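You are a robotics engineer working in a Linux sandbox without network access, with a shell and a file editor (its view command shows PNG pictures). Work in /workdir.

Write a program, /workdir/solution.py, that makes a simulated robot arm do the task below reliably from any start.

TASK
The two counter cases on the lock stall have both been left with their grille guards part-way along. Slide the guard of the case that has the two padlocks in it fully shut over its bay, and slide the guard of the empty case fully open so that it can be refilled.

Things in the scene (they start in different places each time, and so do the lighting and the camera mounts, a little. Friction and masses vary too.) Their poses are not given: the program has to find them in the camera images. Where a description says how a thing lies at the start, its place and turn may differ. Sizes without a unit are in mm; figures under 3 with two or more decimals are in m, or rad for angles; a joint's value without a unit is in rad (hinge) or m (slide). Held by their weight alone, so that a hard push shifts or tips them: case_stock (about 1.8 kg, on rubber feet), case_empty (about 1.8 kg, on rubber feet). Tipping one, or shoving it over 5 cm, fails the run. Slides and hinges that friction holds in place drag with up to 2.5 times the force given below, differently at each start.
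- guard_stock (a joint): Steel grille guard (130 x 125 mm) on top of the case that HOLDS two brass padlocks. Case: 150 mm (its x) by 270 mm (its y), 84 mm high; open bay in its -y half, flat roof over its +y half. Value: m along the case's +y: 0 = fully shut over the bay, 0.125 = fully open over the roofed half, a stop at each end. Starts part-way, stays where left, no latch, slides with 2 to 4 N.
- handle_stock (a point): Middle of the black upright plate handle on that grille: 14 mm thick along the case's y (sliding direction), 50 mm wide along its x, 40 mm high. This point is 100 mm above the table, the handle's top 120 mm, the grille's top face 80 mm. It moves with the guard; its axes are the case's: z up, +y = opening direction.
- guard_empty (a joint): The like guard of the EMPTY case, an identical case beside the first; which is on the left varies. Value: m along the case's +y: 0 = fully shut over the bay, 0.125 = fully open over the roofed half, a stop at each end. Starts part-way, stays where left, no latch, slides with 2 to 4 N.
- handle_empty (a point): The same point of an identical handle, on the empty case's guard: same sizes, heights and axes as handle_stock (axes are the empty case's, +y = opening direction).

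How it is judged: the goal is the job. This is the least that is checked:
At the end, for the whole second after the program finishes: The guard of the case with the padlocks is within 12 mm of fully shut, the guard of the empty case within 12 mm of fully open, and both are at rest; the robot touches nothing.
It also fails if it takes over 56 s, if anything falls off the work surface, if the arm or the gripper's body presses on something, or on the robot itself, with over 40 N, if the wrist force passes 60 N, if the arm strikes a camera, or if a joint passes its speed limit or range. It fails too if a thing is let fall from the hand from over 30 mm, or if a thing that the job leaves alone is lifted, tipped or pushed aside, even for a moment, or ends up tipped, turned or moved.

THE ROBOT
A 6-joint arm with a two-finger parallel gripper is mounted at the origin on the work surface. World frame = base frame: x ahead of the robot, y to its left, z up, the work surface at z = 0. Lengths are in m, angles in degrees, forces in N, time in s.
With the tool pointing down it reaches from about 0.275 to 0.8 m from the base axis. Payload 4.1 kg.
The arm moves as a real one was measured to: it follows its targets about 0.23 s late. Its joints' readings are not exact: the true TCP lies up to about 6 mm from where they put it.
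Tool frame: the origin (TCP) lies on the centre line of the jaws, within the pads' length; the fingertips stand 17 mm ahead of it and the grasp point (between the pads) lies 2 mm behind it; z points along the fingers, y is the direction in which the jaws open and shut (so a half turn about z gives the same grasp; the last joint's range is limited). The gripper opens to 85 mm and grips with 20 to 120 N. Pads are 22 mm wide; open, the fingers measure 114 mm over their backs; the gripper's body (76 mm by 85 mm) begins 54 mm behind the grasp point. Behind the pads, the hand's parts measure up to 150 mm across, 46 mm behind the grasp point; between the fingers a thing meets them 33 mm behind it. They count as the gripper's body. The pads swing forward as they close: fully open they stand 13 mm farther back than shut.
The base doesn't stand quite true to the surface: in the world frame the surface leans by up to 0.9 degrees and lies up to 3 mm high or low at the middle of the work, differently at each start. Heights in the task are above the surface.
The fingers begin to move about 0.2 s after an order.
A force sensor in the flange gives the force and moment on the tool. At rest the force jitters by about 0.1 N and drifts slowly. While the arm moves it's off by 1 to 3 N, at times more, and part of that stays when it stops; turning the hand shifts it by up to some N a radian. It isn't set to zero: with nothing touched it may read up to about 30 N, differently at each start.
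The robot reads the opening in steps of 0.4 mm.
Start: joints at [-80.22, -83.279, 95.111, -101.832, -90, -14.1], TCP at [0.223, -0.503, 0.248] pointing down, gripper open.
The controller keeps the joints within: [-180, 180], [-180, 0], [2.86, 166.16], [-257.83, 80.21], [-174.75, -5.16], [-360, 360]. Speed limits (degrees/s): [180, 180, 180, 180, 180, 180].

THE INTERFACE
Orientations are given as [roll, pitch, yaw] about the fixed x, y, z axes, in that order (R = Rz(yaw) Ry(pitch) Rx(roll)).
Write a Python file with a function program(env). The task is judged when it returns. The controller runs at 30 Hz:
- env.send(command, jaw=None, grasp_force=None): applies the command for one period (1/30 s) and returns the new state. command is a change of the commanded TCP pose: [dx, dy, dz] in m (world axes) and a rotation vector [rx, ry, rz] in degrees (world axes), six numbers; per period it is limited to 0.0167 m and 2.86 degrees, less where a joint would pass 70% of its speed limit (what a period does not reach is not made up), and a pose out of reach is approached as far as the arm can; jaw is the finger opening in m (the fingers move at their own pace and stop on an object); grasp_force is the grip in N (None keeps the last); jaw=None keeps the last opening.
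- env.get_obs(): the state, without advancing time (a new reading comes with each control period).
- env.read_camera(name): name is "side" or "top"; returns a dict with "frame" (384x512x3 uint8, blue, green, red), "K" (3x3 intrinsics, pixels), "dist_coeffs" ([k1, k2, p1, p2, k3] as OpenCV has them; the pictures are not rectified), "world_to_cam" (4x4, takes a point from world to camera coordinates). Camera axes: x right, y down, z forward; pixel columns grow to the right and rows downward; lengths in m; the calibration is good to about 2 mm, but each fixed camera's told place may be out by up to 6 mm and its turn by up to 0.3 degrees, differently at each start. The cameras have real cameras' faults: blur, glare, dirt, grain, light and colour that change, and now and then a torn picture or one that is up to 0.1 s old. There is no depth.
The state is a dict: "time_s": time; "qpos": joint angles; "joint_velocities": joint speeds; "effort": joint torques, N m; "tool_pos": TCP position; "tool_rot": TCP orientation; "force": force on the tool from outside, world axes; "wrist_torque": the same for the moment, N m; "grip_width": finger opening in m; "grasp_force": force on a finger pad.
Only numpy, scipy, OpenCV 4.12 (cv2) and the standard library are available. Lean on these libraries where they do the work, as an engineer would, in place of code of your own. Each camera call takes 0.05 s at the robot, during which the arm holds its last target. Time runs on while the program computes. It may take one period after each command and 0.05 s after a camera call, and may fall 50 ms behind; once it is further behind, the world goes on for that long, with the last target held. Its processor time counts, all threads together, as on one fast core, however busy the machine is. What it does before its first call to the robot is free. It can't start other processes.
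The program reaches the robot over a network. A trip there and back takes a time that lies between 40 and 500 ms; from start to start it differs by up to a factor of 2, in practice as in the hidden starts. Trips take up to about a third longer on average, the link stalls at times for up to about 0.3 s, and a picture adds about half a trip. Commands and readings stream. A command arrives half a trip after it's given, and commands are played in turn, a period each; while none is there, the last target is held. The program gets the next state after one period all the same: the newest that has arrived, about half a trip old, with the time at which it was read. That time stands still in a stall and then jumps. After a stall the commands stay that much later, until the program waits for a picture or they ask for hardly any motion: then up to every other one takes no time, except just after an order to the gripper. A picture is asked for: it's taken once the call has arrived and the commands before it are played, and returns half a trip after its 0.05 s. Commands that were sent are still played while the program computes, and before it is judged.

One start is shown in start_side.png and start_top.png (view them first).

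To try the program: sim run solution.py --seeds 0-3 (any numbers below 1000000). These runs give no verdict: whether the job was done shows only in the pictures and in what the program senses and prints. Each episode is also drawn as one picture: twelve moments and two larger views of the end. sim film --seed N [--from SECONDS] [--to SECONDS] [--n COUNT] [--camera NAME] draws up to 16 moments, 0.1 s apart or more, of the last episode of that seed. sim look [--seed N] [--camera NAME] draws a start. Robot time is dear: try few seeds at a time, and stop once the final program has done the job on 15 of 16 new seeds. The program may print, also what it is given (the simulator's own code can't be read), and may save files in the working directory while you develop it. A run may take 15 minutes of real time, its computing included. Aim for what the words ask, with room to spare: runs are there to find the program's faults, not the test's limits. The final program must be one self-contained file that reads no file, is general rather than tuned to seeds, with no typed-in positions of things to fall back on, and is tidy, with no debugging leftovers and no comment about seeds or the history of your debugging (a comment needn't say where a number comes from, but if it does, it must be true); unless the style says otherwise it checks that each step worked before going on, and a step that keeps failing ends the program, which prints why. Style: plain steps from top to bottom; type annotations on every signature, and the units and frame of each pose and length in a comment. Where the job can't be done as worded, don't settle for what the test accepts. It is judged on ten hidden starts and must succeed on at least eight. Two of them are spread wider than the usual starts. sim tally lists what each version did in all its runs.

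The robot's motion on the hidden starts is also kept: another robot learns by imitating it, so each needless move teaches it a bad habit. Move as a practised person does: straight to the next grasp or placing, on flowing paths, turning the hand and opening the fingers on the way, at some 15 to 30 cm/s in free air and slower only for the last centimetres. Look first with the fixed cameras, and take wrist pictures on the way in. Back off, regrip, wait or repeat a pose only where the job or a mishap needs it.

View /workdir/start_side.png

View /workdir/start_top.png

```bash
cd /workdir; ls -la; sim --help; sim run --help; sim look --help; sim film --help; nproc; python3 -V
```

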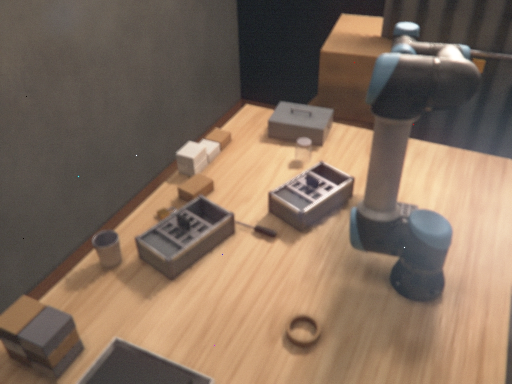

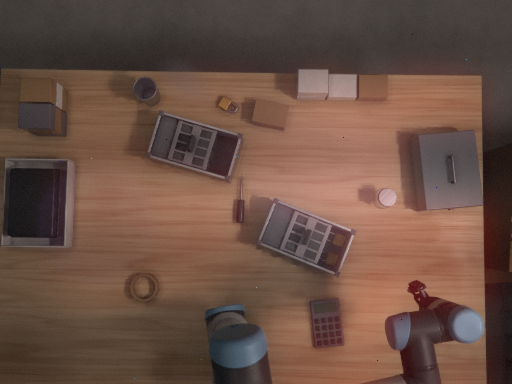

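```text
total 552
drwxr-xr-x  3 agent agent   4096 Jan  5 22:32 .
drwxr-xr-x 23 root  root    4096 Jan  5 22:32 ..
drwxr-xr-x  2 agent agent   4096 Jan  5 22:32 pics
-rw-r--r--  1 agent agent 290928 Jan  1  1970 start_side.png
-rw-r--r--  1 agent agent 257279 Jan  1  1970 start_top.png
usage: sim [-h] {run,look,film,tally} ...

positional arguments:
  {run,look,film,tally}

options:
  -h, --help            show this help message and exit
usage: sim run [-h] [--seeds SEEDS] [--film] program

positional arguments:
  program

options:
  -h, --help     show this help message and exit
  --seeds SEEDS
  --film
usage: sim look [-h] [--seed SEED] [--camera CAMERA]

options:
  -h, --help       show this help message and exit
  --seed SEED
  --camera CAMERA
usage: sim film [-h] [--seed SEED] [--from START] [--to STOP] [--n N]
                [--camera CAMERA]

options:
  -h, --help       show this help message and exit
  --seed SEED
  --from START
  --to STOP
  --n N
  --camera CAMERA
4
Python 3.13.15
```

```bash
cd /workdir; mkdir -p data; cat > capture.py <<'E'
import numpy as np, pickle, time
def program(env):
    o=env.get_obs()
    d={'obs':o,'top':[],'side':[]}
    for i in range(3):
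        for c in ('top','side'):
            d[c].append(env.read_camera(c))
    print(o, env.get_obs()['time_s'])
    for c in ('top','side'):
        print({k:np.round(v,4).tolist() for k,v in d[c][0].items() if k!='frame'})
    n='data/%d.pkl'%int(d['top'][0]['frame'].sum())
    print('FILE',n)
    pickle.dump(d,open(n,'wb'))
E
time sim run capture.py --seeds 0-3; ls data pics; sim look --seed 5; sim tally
```

```text
seed 0: ran (2.3 s)
  peaks (forces smoothed over 0.04 s; joint_speed as a share of its limit): {'wrist_N': 0.03, 'joint_speed': 0.0}
  printed:
    {'time_s': 0.0, 'qpos': array([ -80.22050845,  -83.28010307,   95.11282746, -101.83155975,
            -90.00021046,  -14.10301235]), 'joint_velocities': array([ 0.02463553, -0.03721569, -0.12396784,  0.00339038, -0.14383551,
            0.01001739]), 'effort': array([-1.47402744e-01, -2.78187361e+01, -2.26771091e+01, -2.52722190e+00,
            1.01781524e-03,  5.48348424e-03]), 'tool_pos': array([ 0.22265291, -0.50288504,  0.24829665]), 'tool_rot': array([-1.79999920e+02,  1.18081814e-03, -6.61174961e+01]), 'force': array([ 3.24796222,  5.93092352, -9.91441555]), 'wrist_torque': array([ 0.1858647 , -0.01619473,  0.05209749]), 'grasp_force': 0.0, 'grip_width': 0.08532000000000001} 0.9583
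    {'K': [[488.0, 0.0, 255.58], [0.0, 488.0, 200.78], [0.0, 0.0, 1.0]], 'dist_coeffs': [0.0198, 0.0, 0.0, 0.0, 0.0], 'world_to_cam': [[0.0111, -0.9999, -0.0088, -0.0584], [-0.998, -0.0105, -0.0621, 0.5136], [0.062, 0.0095, -0.998, 1.5891], [0.0, 0.0, 0.0, 1.0]]}
    {'K': [[483.6, 0.0, 265.66], [0.0, 483.6, 191.1], [0.0, 0.0, 1.0]], 'dist_coeffs': [0.0327, 0.0, 0.0, 0.0, 0.0], 'world_to_cam': [[-0.9078, -0.4193, -0.0072, 0.44], [-0.257, 0.5698, -0.7806, 0.2575], [0.3314, -0.7068, -0.625, 1.4202], [0.0, 0.0, 0.0, 1.0]]}
    FILE data/62547557.pkl
seed 1: ran (2.69 s)
  peaks (forces smoothed over 0.04 s; joint_speed as a share of its limit): {'wrist_N': 0.02, 'joint_speed': 0.0}
  printed:
    {'time_s': 0.0, 'qpos': array([ -80.2198209 ,  -83.27872797,   95.11145236, -101.83224729,
            -90.00021046,  -14.10026216]), 'joint_velocities': array([-0.00695981,  0.02718862, -0.11419641,  0.02097609,  0.05339703,
            0.06344831]), 'effort': array([ 3.51188407e-01, -2.81066240e+01, -2.26276555e+01, -2.51358500e+00,
            3.83237583e-02,  1.28750474e-02]), 'tool_pos': array([ 0.22266119, -0.50289538,  0.24829666]), 'tool_rot': array([ 1.79999912e+02,  5.13987848e-04, -6.61195587e+01]), 'force': array([ 0.7971089 , -5.87633169, -2.56256155]), 'wrist_torque': array([0.01963886, 0.00664043, 0.00438458]), 'grasp_force': 0.0, 'grip_width': 0.08532000000000001} 1.3333
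    {'K': [[488.0, 0.0, 255.58], [0.0, 488.0, 200.78], [0.0, 0.0, 1.0]], 'dist_coeffs': [0.0198, 0.0, 0.0, 0.0, 0.0], 'world_to_cam': [[0.0146, -0.9997, 0.0191, -0.0693], [-0.9985, -0.0155, -0.0521, 0.5156], [0.0524, -0.0183, -0.9985, 1.5718], [0.0, 0.0, 0.0, 1.0]]}
    {'K': [[483.6, 0.0, 265.66], [0.0, 483.6, 191.1], [0.0, 0.0, 1.0]], 'dist_coeffs': [0.0327, 0.0, 0.0, 0.0, 0.0], 'world_to_cam': [[-0.9164, -0.4002, 0.0101, 0.4314], [-0.2556, 0.5655, -0.7842, 0.2606], [0.3081, -0.7212, -0.6205, 1.4195], [0.0, 0.0, 0.0, 1.0]]}
    FILE data/80052806.pkl
seed 2: ran (2.41 s)
  peaks (forces smoothed over 0.04 s; joint_speed as a share of its limit): {'wrist_N': 0.02, 'joint_speed': 0.0}
  printed:
    {'time_s': 0.0, 'qpos': array([ -80.2184458 ,  -83.27872797,   95.11213991, -101.83155975,
            -90.00089801,  -14.09888706]), 'joint_velocities': array([-0.03431395, -0.04683709,  0.01741301,  0.05906123,  0.00218974,
           -0.04987837]), 'effort': array([-2.63688008e-01, -2.77887688e+01, -2.26866463e+01, -2.52997714e+00,
           -2.98146840e-03, -9.90622173e-03]), 'tool_pos': array([ 0.22266902, -0.50288354,  0.24828965]), 'tool_rot': array([ 1.79999580e+02,  2.01514639e-03, -6.61195587e+01]), 'force': array([-0.24562809, -2.05655263, -8.56741929]), 'wrist_torque': array([ 0.05753103, -0.12569871,  0.02974315]), 'grasp_force': 0.0, 'grip_width': 0.08532000000000001} 1.0583
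    {'K': [[488.0, 0.0, 255.58], [0.0, 488.0, 200.78], [0.0, 0.0, 1.0]], 'dist_coeffs': [0.0198, 0.0, 0.0, 0.0, 0.0], 'world_to_cam': [[0.0024, -0.9994, -0.0343, -0.0254], [-0.9981, -0.0003, -0.0619, 0.5053], [0.0619, 0.0344, -0.9975, 1.5703], [0.0, 0.0, 0.0, 1.0]]}
    {'K': [[483.6, 0.0, 265.66], [0.0, 483.6, 191.1], [0.0, 0.0, 1.0]], 'dist_coeffs': [0.0327, 0.0, 0.0, 0.0, 0.0], 'world_to_cam': [[-0.9014, -0.4329, 0.0066, 0.4403], [-0.2728, 0.5561, -0.7851, 0.2739], [0.3362, -0.7095, -0.6194, 1.4228], [0.0, 0.0, 0.0, 1.0]]}
    FILE data/51980137.pkl
seed 3: ran (2.53 s)
  peaks (forces smoothed over 0.04 s; joint_speed as a share of its limit): {'wrist_N': 0.04, 'joint_speed': 0.0}
  printed:
    {'time_s': 0.0, 'qpos': array([ -80.21913335,  -83.27872797,   95.11076481, -101.83155975,
            -89.99814781,  -14.10026216]), 'joint_velocities': array([-0.03842831,  0.03743458,  0.00928359,  0.03771291, -0.00139348,
           -0.04511416]), 'effort': array([-4.54325218e-01, -2.81200053e+01, -2.26396371e+01, -2.50095139e+00,
           -1.43827785e-02, -1.98068962e-03]), 'tool_pos': array([ 0.22267648, -0.50289209,  0.24830126]), 'tool_rot': array([-1.79998087e+02,  1.14866632e-05, -6.61188712e+01]), 'force': array([2.86698694, 0.14103234, 0.56572426]), 'wrist_torque': array([-0.00935429, -0.03678186,  0.02813025]), 'grasp_force': 0.0, 'grip_width': 0.08532000000000001} 1.175
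    {'K': [[488.0, 0.0, 255.58], [0.0, 488.0, 200.78], [0.0, 0.0, 1.0]], 'dist_coeffs': [0.0198, 0.0, 0.0, 0.0, 0.0], 'world_to_cam': [[0.015, -0.9999, -0.0073, -0.0674], [-0.9988, -0.0147, -0.0462, 0.4897], [0.0461, 0.008, -0.9989, 1.6068], [0.0, 0.0, 0.0, 1.0]]}
    {'K': [[483.6, 0.0, 265.66], [0.0, 483.6, 191.1], [0.0, 0.0, 1.0]], 'dist_coeffs': [0.0327, 0.0, 0.0, 0.0, 0.0], 'world_to_cam': [[-0.9091, -0.4166, -0.0042, 0.4412], [-0.2564, 0.5674, -0.7825, 0.235], [0.3284, -0.7103, -0.6226, 1.4164], [0.0, 0.0, 0.0, 1.0]]}
    FILE data/58794577.pkl
4 run
data:
51980137.pkl
58794577.pkl
62547557.pkl
80052806.pkl

pics:
picture: /workdir/pics/look_1.png
version 1, capture.py: 4 runs, on seeds 0-3; peak wrist force 0 N, highest fall 0 mm, largest shift of a thing to be left alone 0 mm
The program as it stands hasn't run.

real	0m5.643s
user	0m0.024s
sys	0m0.000s
```

```bash
cd /workdir; mv data/62547557.pkl data/s0.pkl; mv data/80052806.pkl data/s1.pkl; mv data/51980137.pkl data/s2.pkl; mv data/58794577.pkl data/s3.pkl
cat > v.py <<'E'
import pickle,cv2,numpy as np
T=[];S=[]
for s in range(4):
    d=pickle.load(open(f'data/s{s}.pkl','rb'))
    T.append(cv2.resize(d['top'][0]['frame'][80:300,110:400],None,fx=3,fy=3,interpolation=cv2.INTER_CUBIC))
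    S.append(cv2.resize(d['side'][0]['frame'][110:330,100:390],None,fx=3,fy=3,interpolation=cv2.INTER_CUBIC))
for n,L in (('t',T),('s',S)): cv2.imwrite(f'pics/{n}.png',np.vstack([np.hstack(L[:2]),np.hstack(L[2:])]))
E
python3 v.py
```

View /workdir/pics/t.png

View /workdir/pics/s.png

View /workdir/pics/look_1.png

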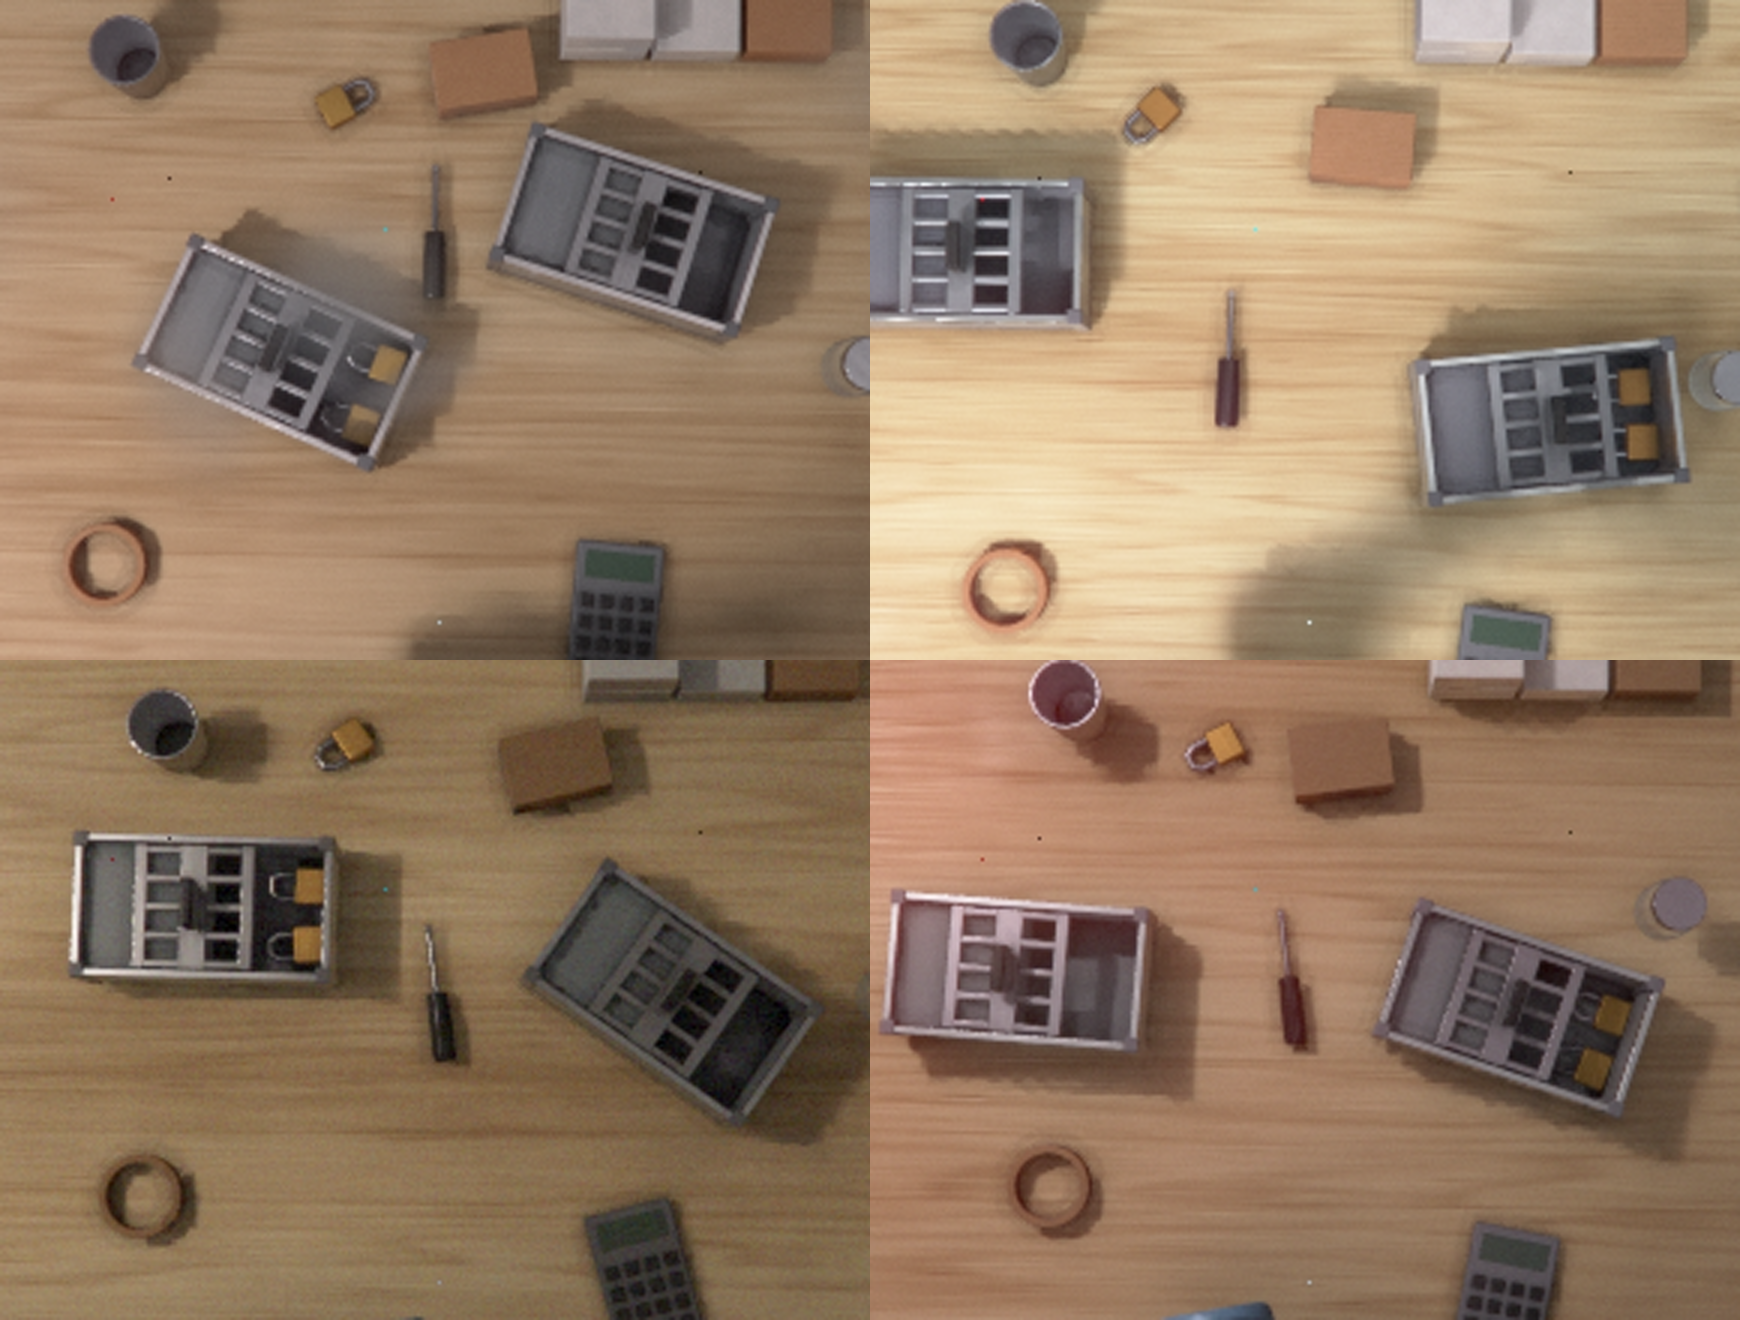

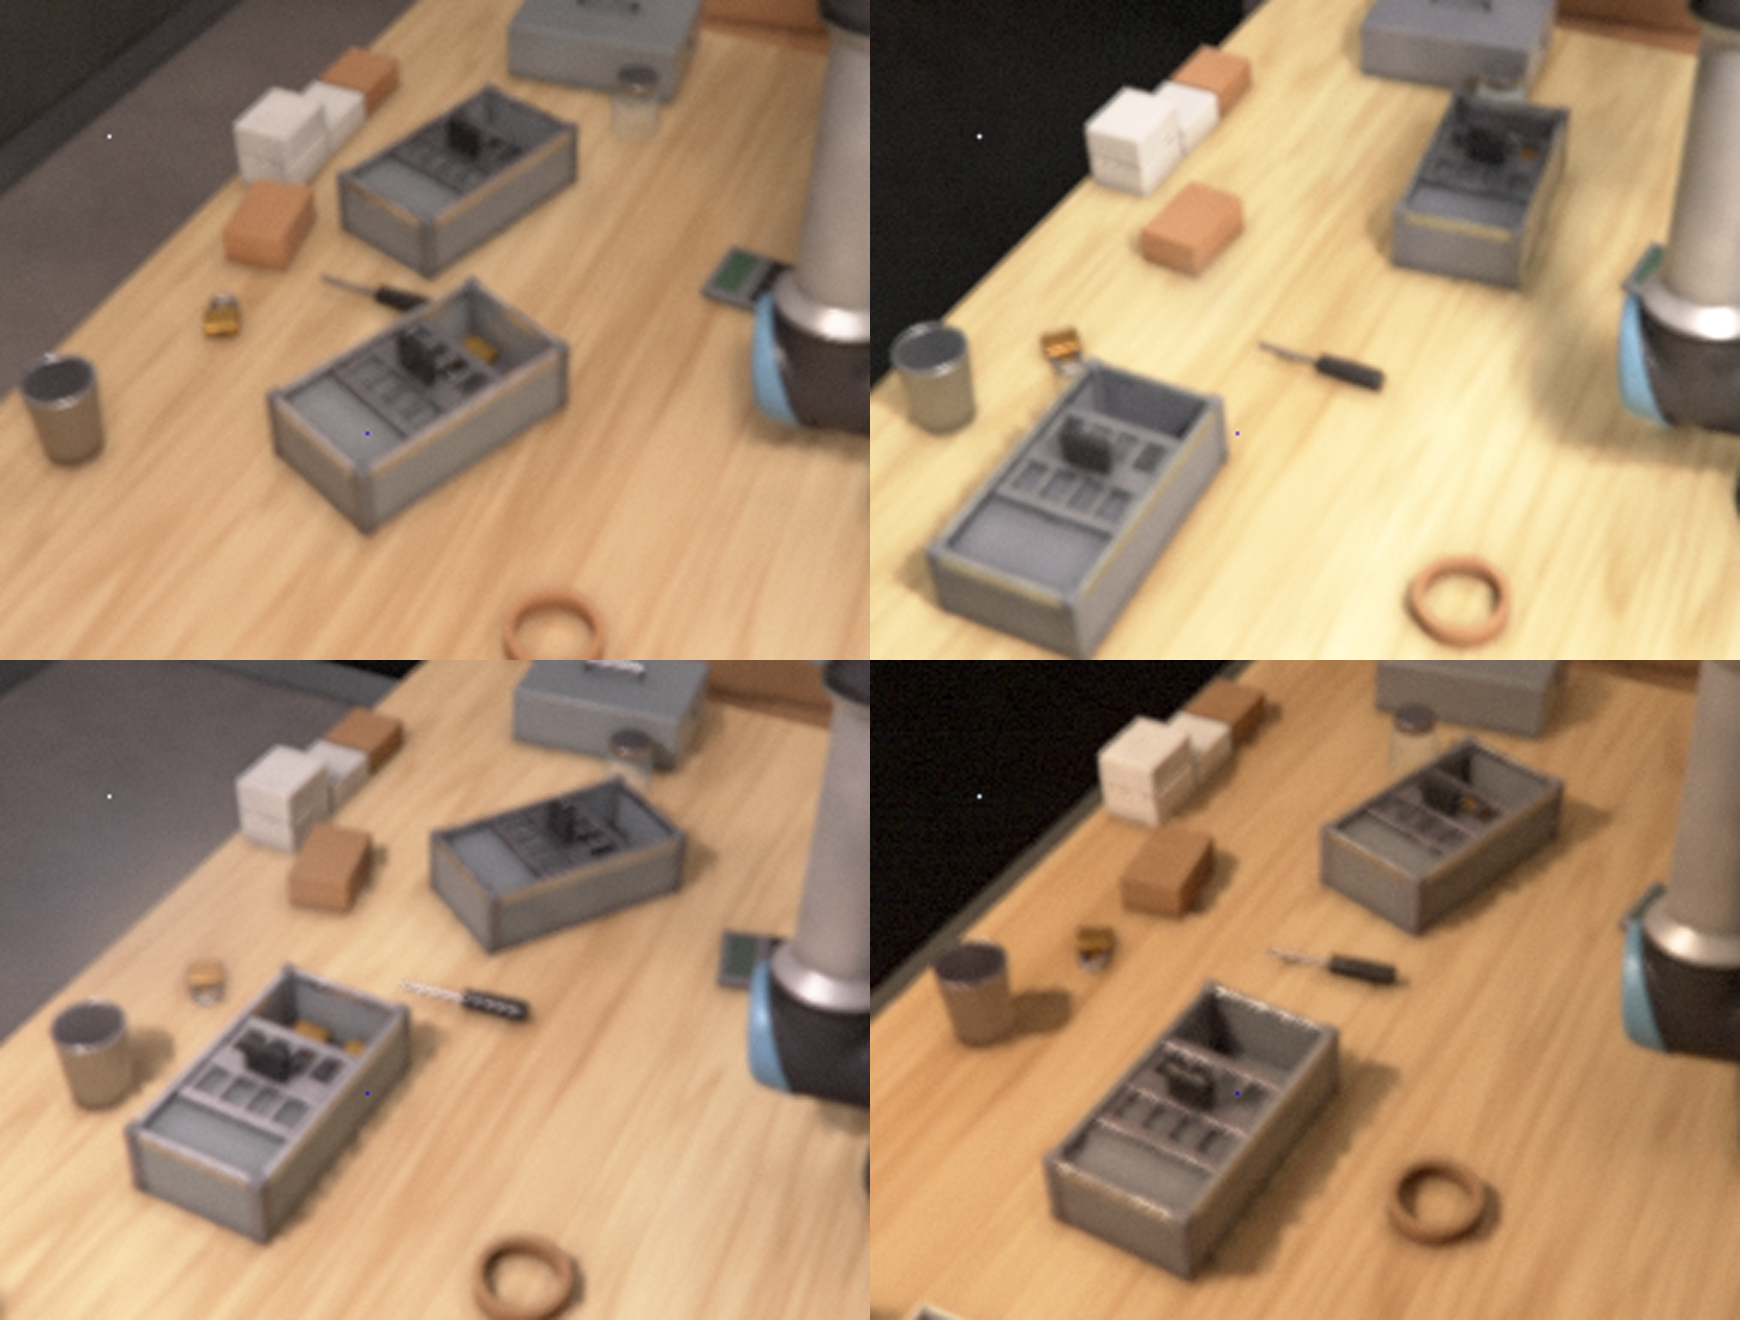

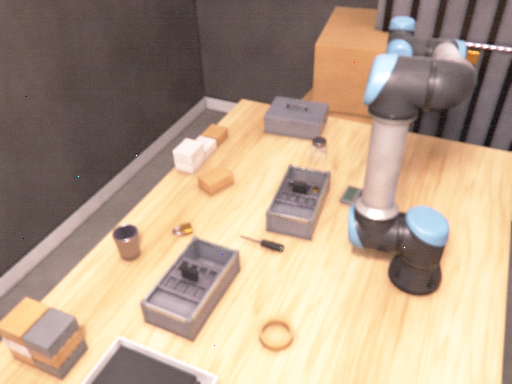

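```bash
cd /workdir; mkdir -p looks; for s in $(seq 100 147); do p=$(sim look --seed $s --camera top | awk '/picture/{print $2}'); mv $p looks/t$s.png; done; ls looks | wc -l
cat > v.py <<'E'
import cv2,numpy as np
for k in range(2):
    L=[cv2.imread(f'looks/t{s}.png')[50:330,60:440] for s in range(100+24*k,124+24*k)]
    cv2.imwrite(f'pics/m{k}.png',np.vstack([np.hstack(L[i*4:i*4+4]) for i in range(6)]))
E
python3 v.py; sim tally
```

View /workdir/pics/m0.png

View /workdir/pics/m1.png

```text
48
version 1, capture.py: 4 runs, on seeds 0-3; peak wrist force 0 N, highest fall 0 mm, largest shift of a thing to be left alone 0 mm
The program as it stands hasn't run.
```

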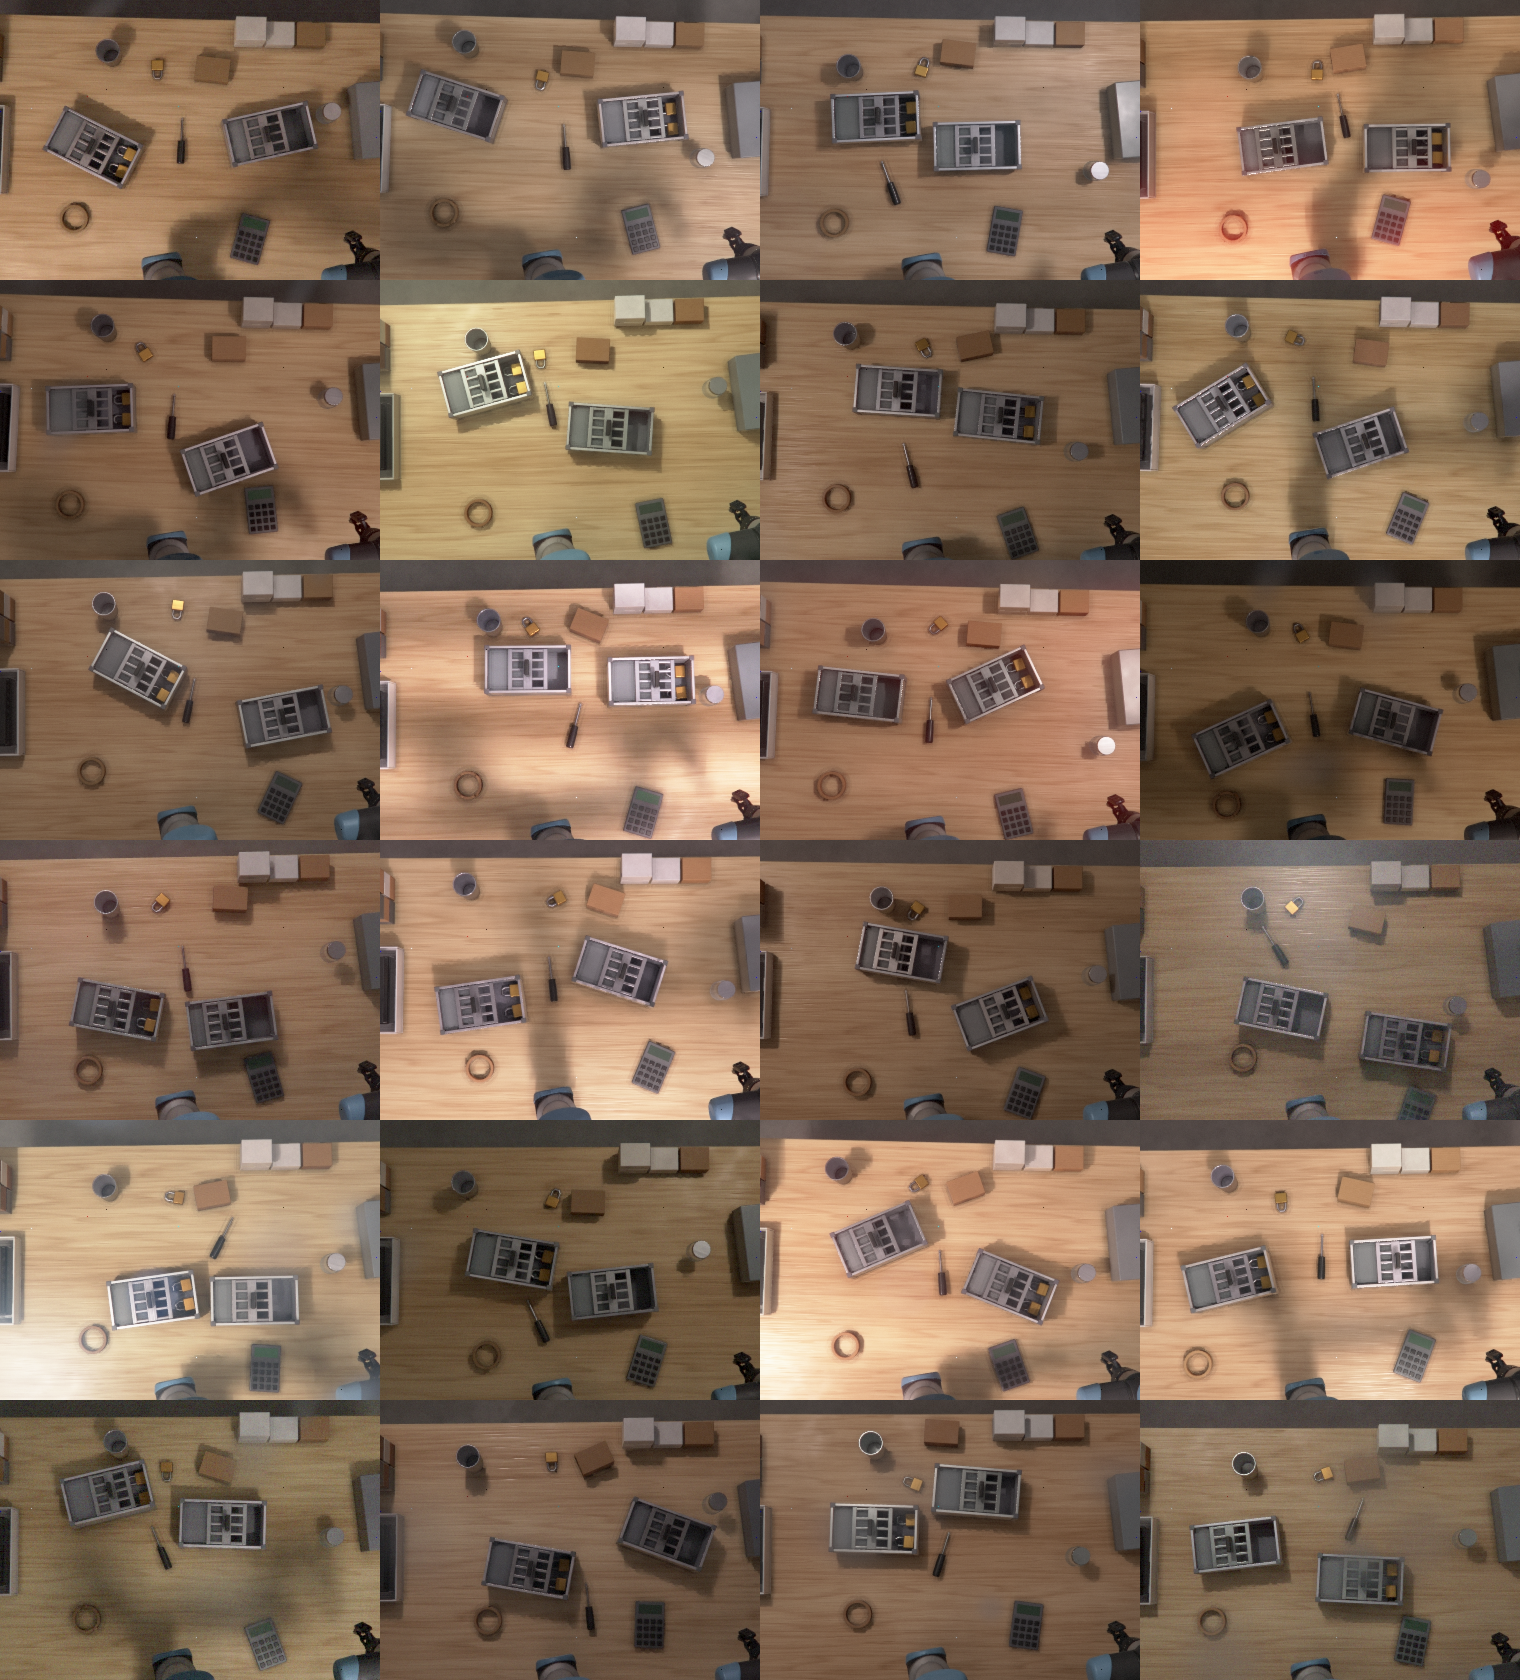

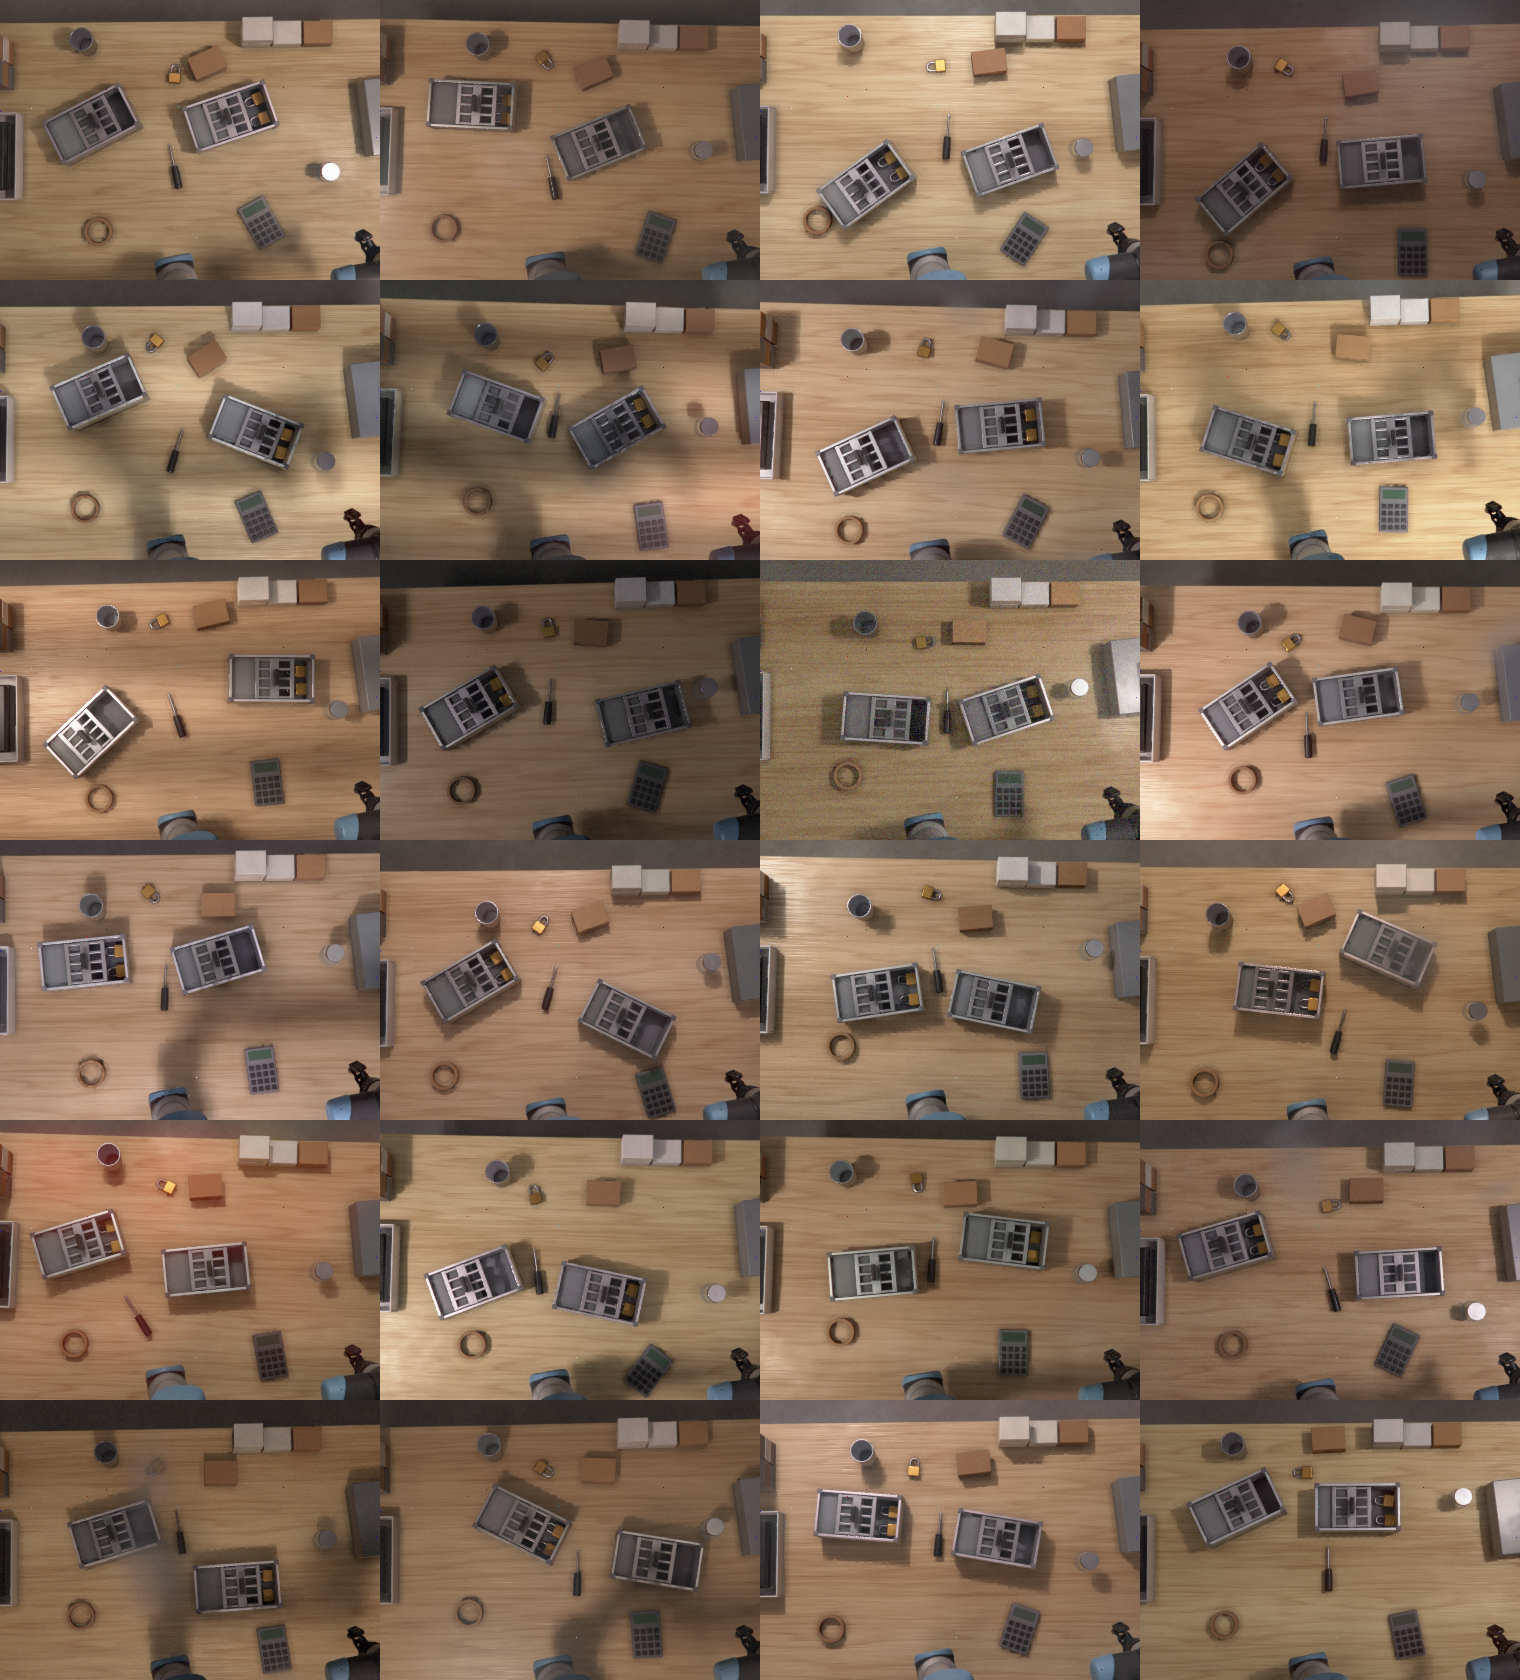

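```bash
cd /workdir; cat > dev0.py <<'E'
import pickle,cv2,numpy as np
from scipy.optimize import minimize
def load():
    out=[]
    for s in range(4):
        d=pickle.load(open(f'data/s{s}.pkl','rb')); out.append((s,d['top'][0]))
    import glob
    for f in sorted(glob.glob('looks/t*.png')):
        c=dict(out[0][1]); c['frame']=cv2.imread(f); out.append((int(f[7:-4]),c))
    return out
def proj(c,P):
    T=np.array(c['world_to_cam']);K=np.array(c['K']);q=P@T[:3,:3].T+T[:3,3];n=q[...,:2]/q[...,2:]
    n=n*(1+c['dist_coeffs'][0]*(n**2).sum(-1,keepdims=True))
    return (n*[K[0,0],K[1,1]]+K[:2,2]).astype(np.float32)
def patch(c,img,x,y,a,hx,hy,st,z=.082):
    u,v=np.meshgrid(np.arange(-hx,hx+1e-9,st),np.arange(-hy,hy+1e-9,st),indexing='ij')
    P=np.stack([x+np.cos(a)*u-np.sin(a)*v,y+np.sin(a)*u+np.cos(a)*v,u*0+z],-1)
    return cv2.remap(img,proj(c,P),None,cv2.INTER_CUBIC,borderMode=cv2.BORDER_REPLICATE),u,v
if __name__=='__main__':
  L=[]
  for s,c in load()[:4]:
    f=cv2.GaussianBlur(c['frame'].astype(np.float32),(0,0),.7); g=(f[...,0]-f[...,1]*.5-f[...,2]*.5)/(f.mean(-1)+10)
    G,_,_=patch(c,g,.5,0,0,.4,.6,.004)
    u,v=np.meshgrid(*[np.arange(-.18,.1801,.004)]*2,indexing='ij')
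    R=[]
    A=np.radians(np.arange(-90,90,3))
    for a in A:
        p=np.cos(a)*u+np.sin(a)*v;q=-np.sin(a)*u+np.cos(a)*v
        d=np.maximum(abs(p)-.075,abs(q)-.135)
        i=(d<0)&(d>-.02);o=(d>0)&(d<.02)
        R.append(cv2.filter2D(G,-1,(i/i.sum()-o/o.sum()).astype(np.float32)))
    R=np.array(R);M=R.max(0)
    for k in range(2):
        i,j=np.unravel_index(M.argmax(),M.shape);a=A[R[:,i,j].argmax()];cv2.circle(M,(int(j),int(i)),35,-1,-1)
        def cost(p):
            P,u,v=patch(c,g,p[0]/1e3,p[1]/1e3,p[2]/100,.1,.16,.002);d=np.maximum(abs(u)-.076,abs(v)-.136)
            return (P*d*np.exp(-(d/.006)**2)).sum()
        p0=np.array([(.1+i*.004)*1e3,(-.6+j*.004)*1e3,a*100])
        p=minimize(cost,p0,method='Nelder-Mead',options=dict(initial_simplex=np.vstack([p0,p0+3*np.eye(3)]))).x
        print(s,p)
        P=patch(c,c['frame'],p[0]/1e3,p[1]/1e3,p[2]/100,.1,.16,.0005)[0]
        P=cv2.normalize(P,None,0,255,cv2.NORM_MINMAX)
        for t in range(0,641,20): cv2.line(P,(t,0),(t,14 if (t-320)%100==0 else 6),(0,255,0))
        for t in range(0,401,20): cv2.line(P,(0,t),(14 if (t-200)%100==0 else 6,t),(0,255,0))
        L.append(P)
  cv2.imwrite('pics/p.png',np.vstack([np.hstack(L[i*2:i*2+2]) for i in range(4)]))
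E
python3 dev0.py
```

View /workdir/pics/p.png

```text
0 [ 106.37658433 -590.12892747   14.65340077]
0 [ 654.82471865 -259.42329757  -30.3504455 ]
1 [ 457.7463977  -313.85218049   10.95372011]
1 [623.84067066 310.64006246   0.6522824 ]
2 [ 533.45282054 -269.46891881  -61.40614512]
2 [ 110.892702   -587.67367526   13.98721029]
3 [ 107.3112687  -595.62148013   14.43612835]
3 [ 507.68555192 -283.05972729  -31.20156688]
```

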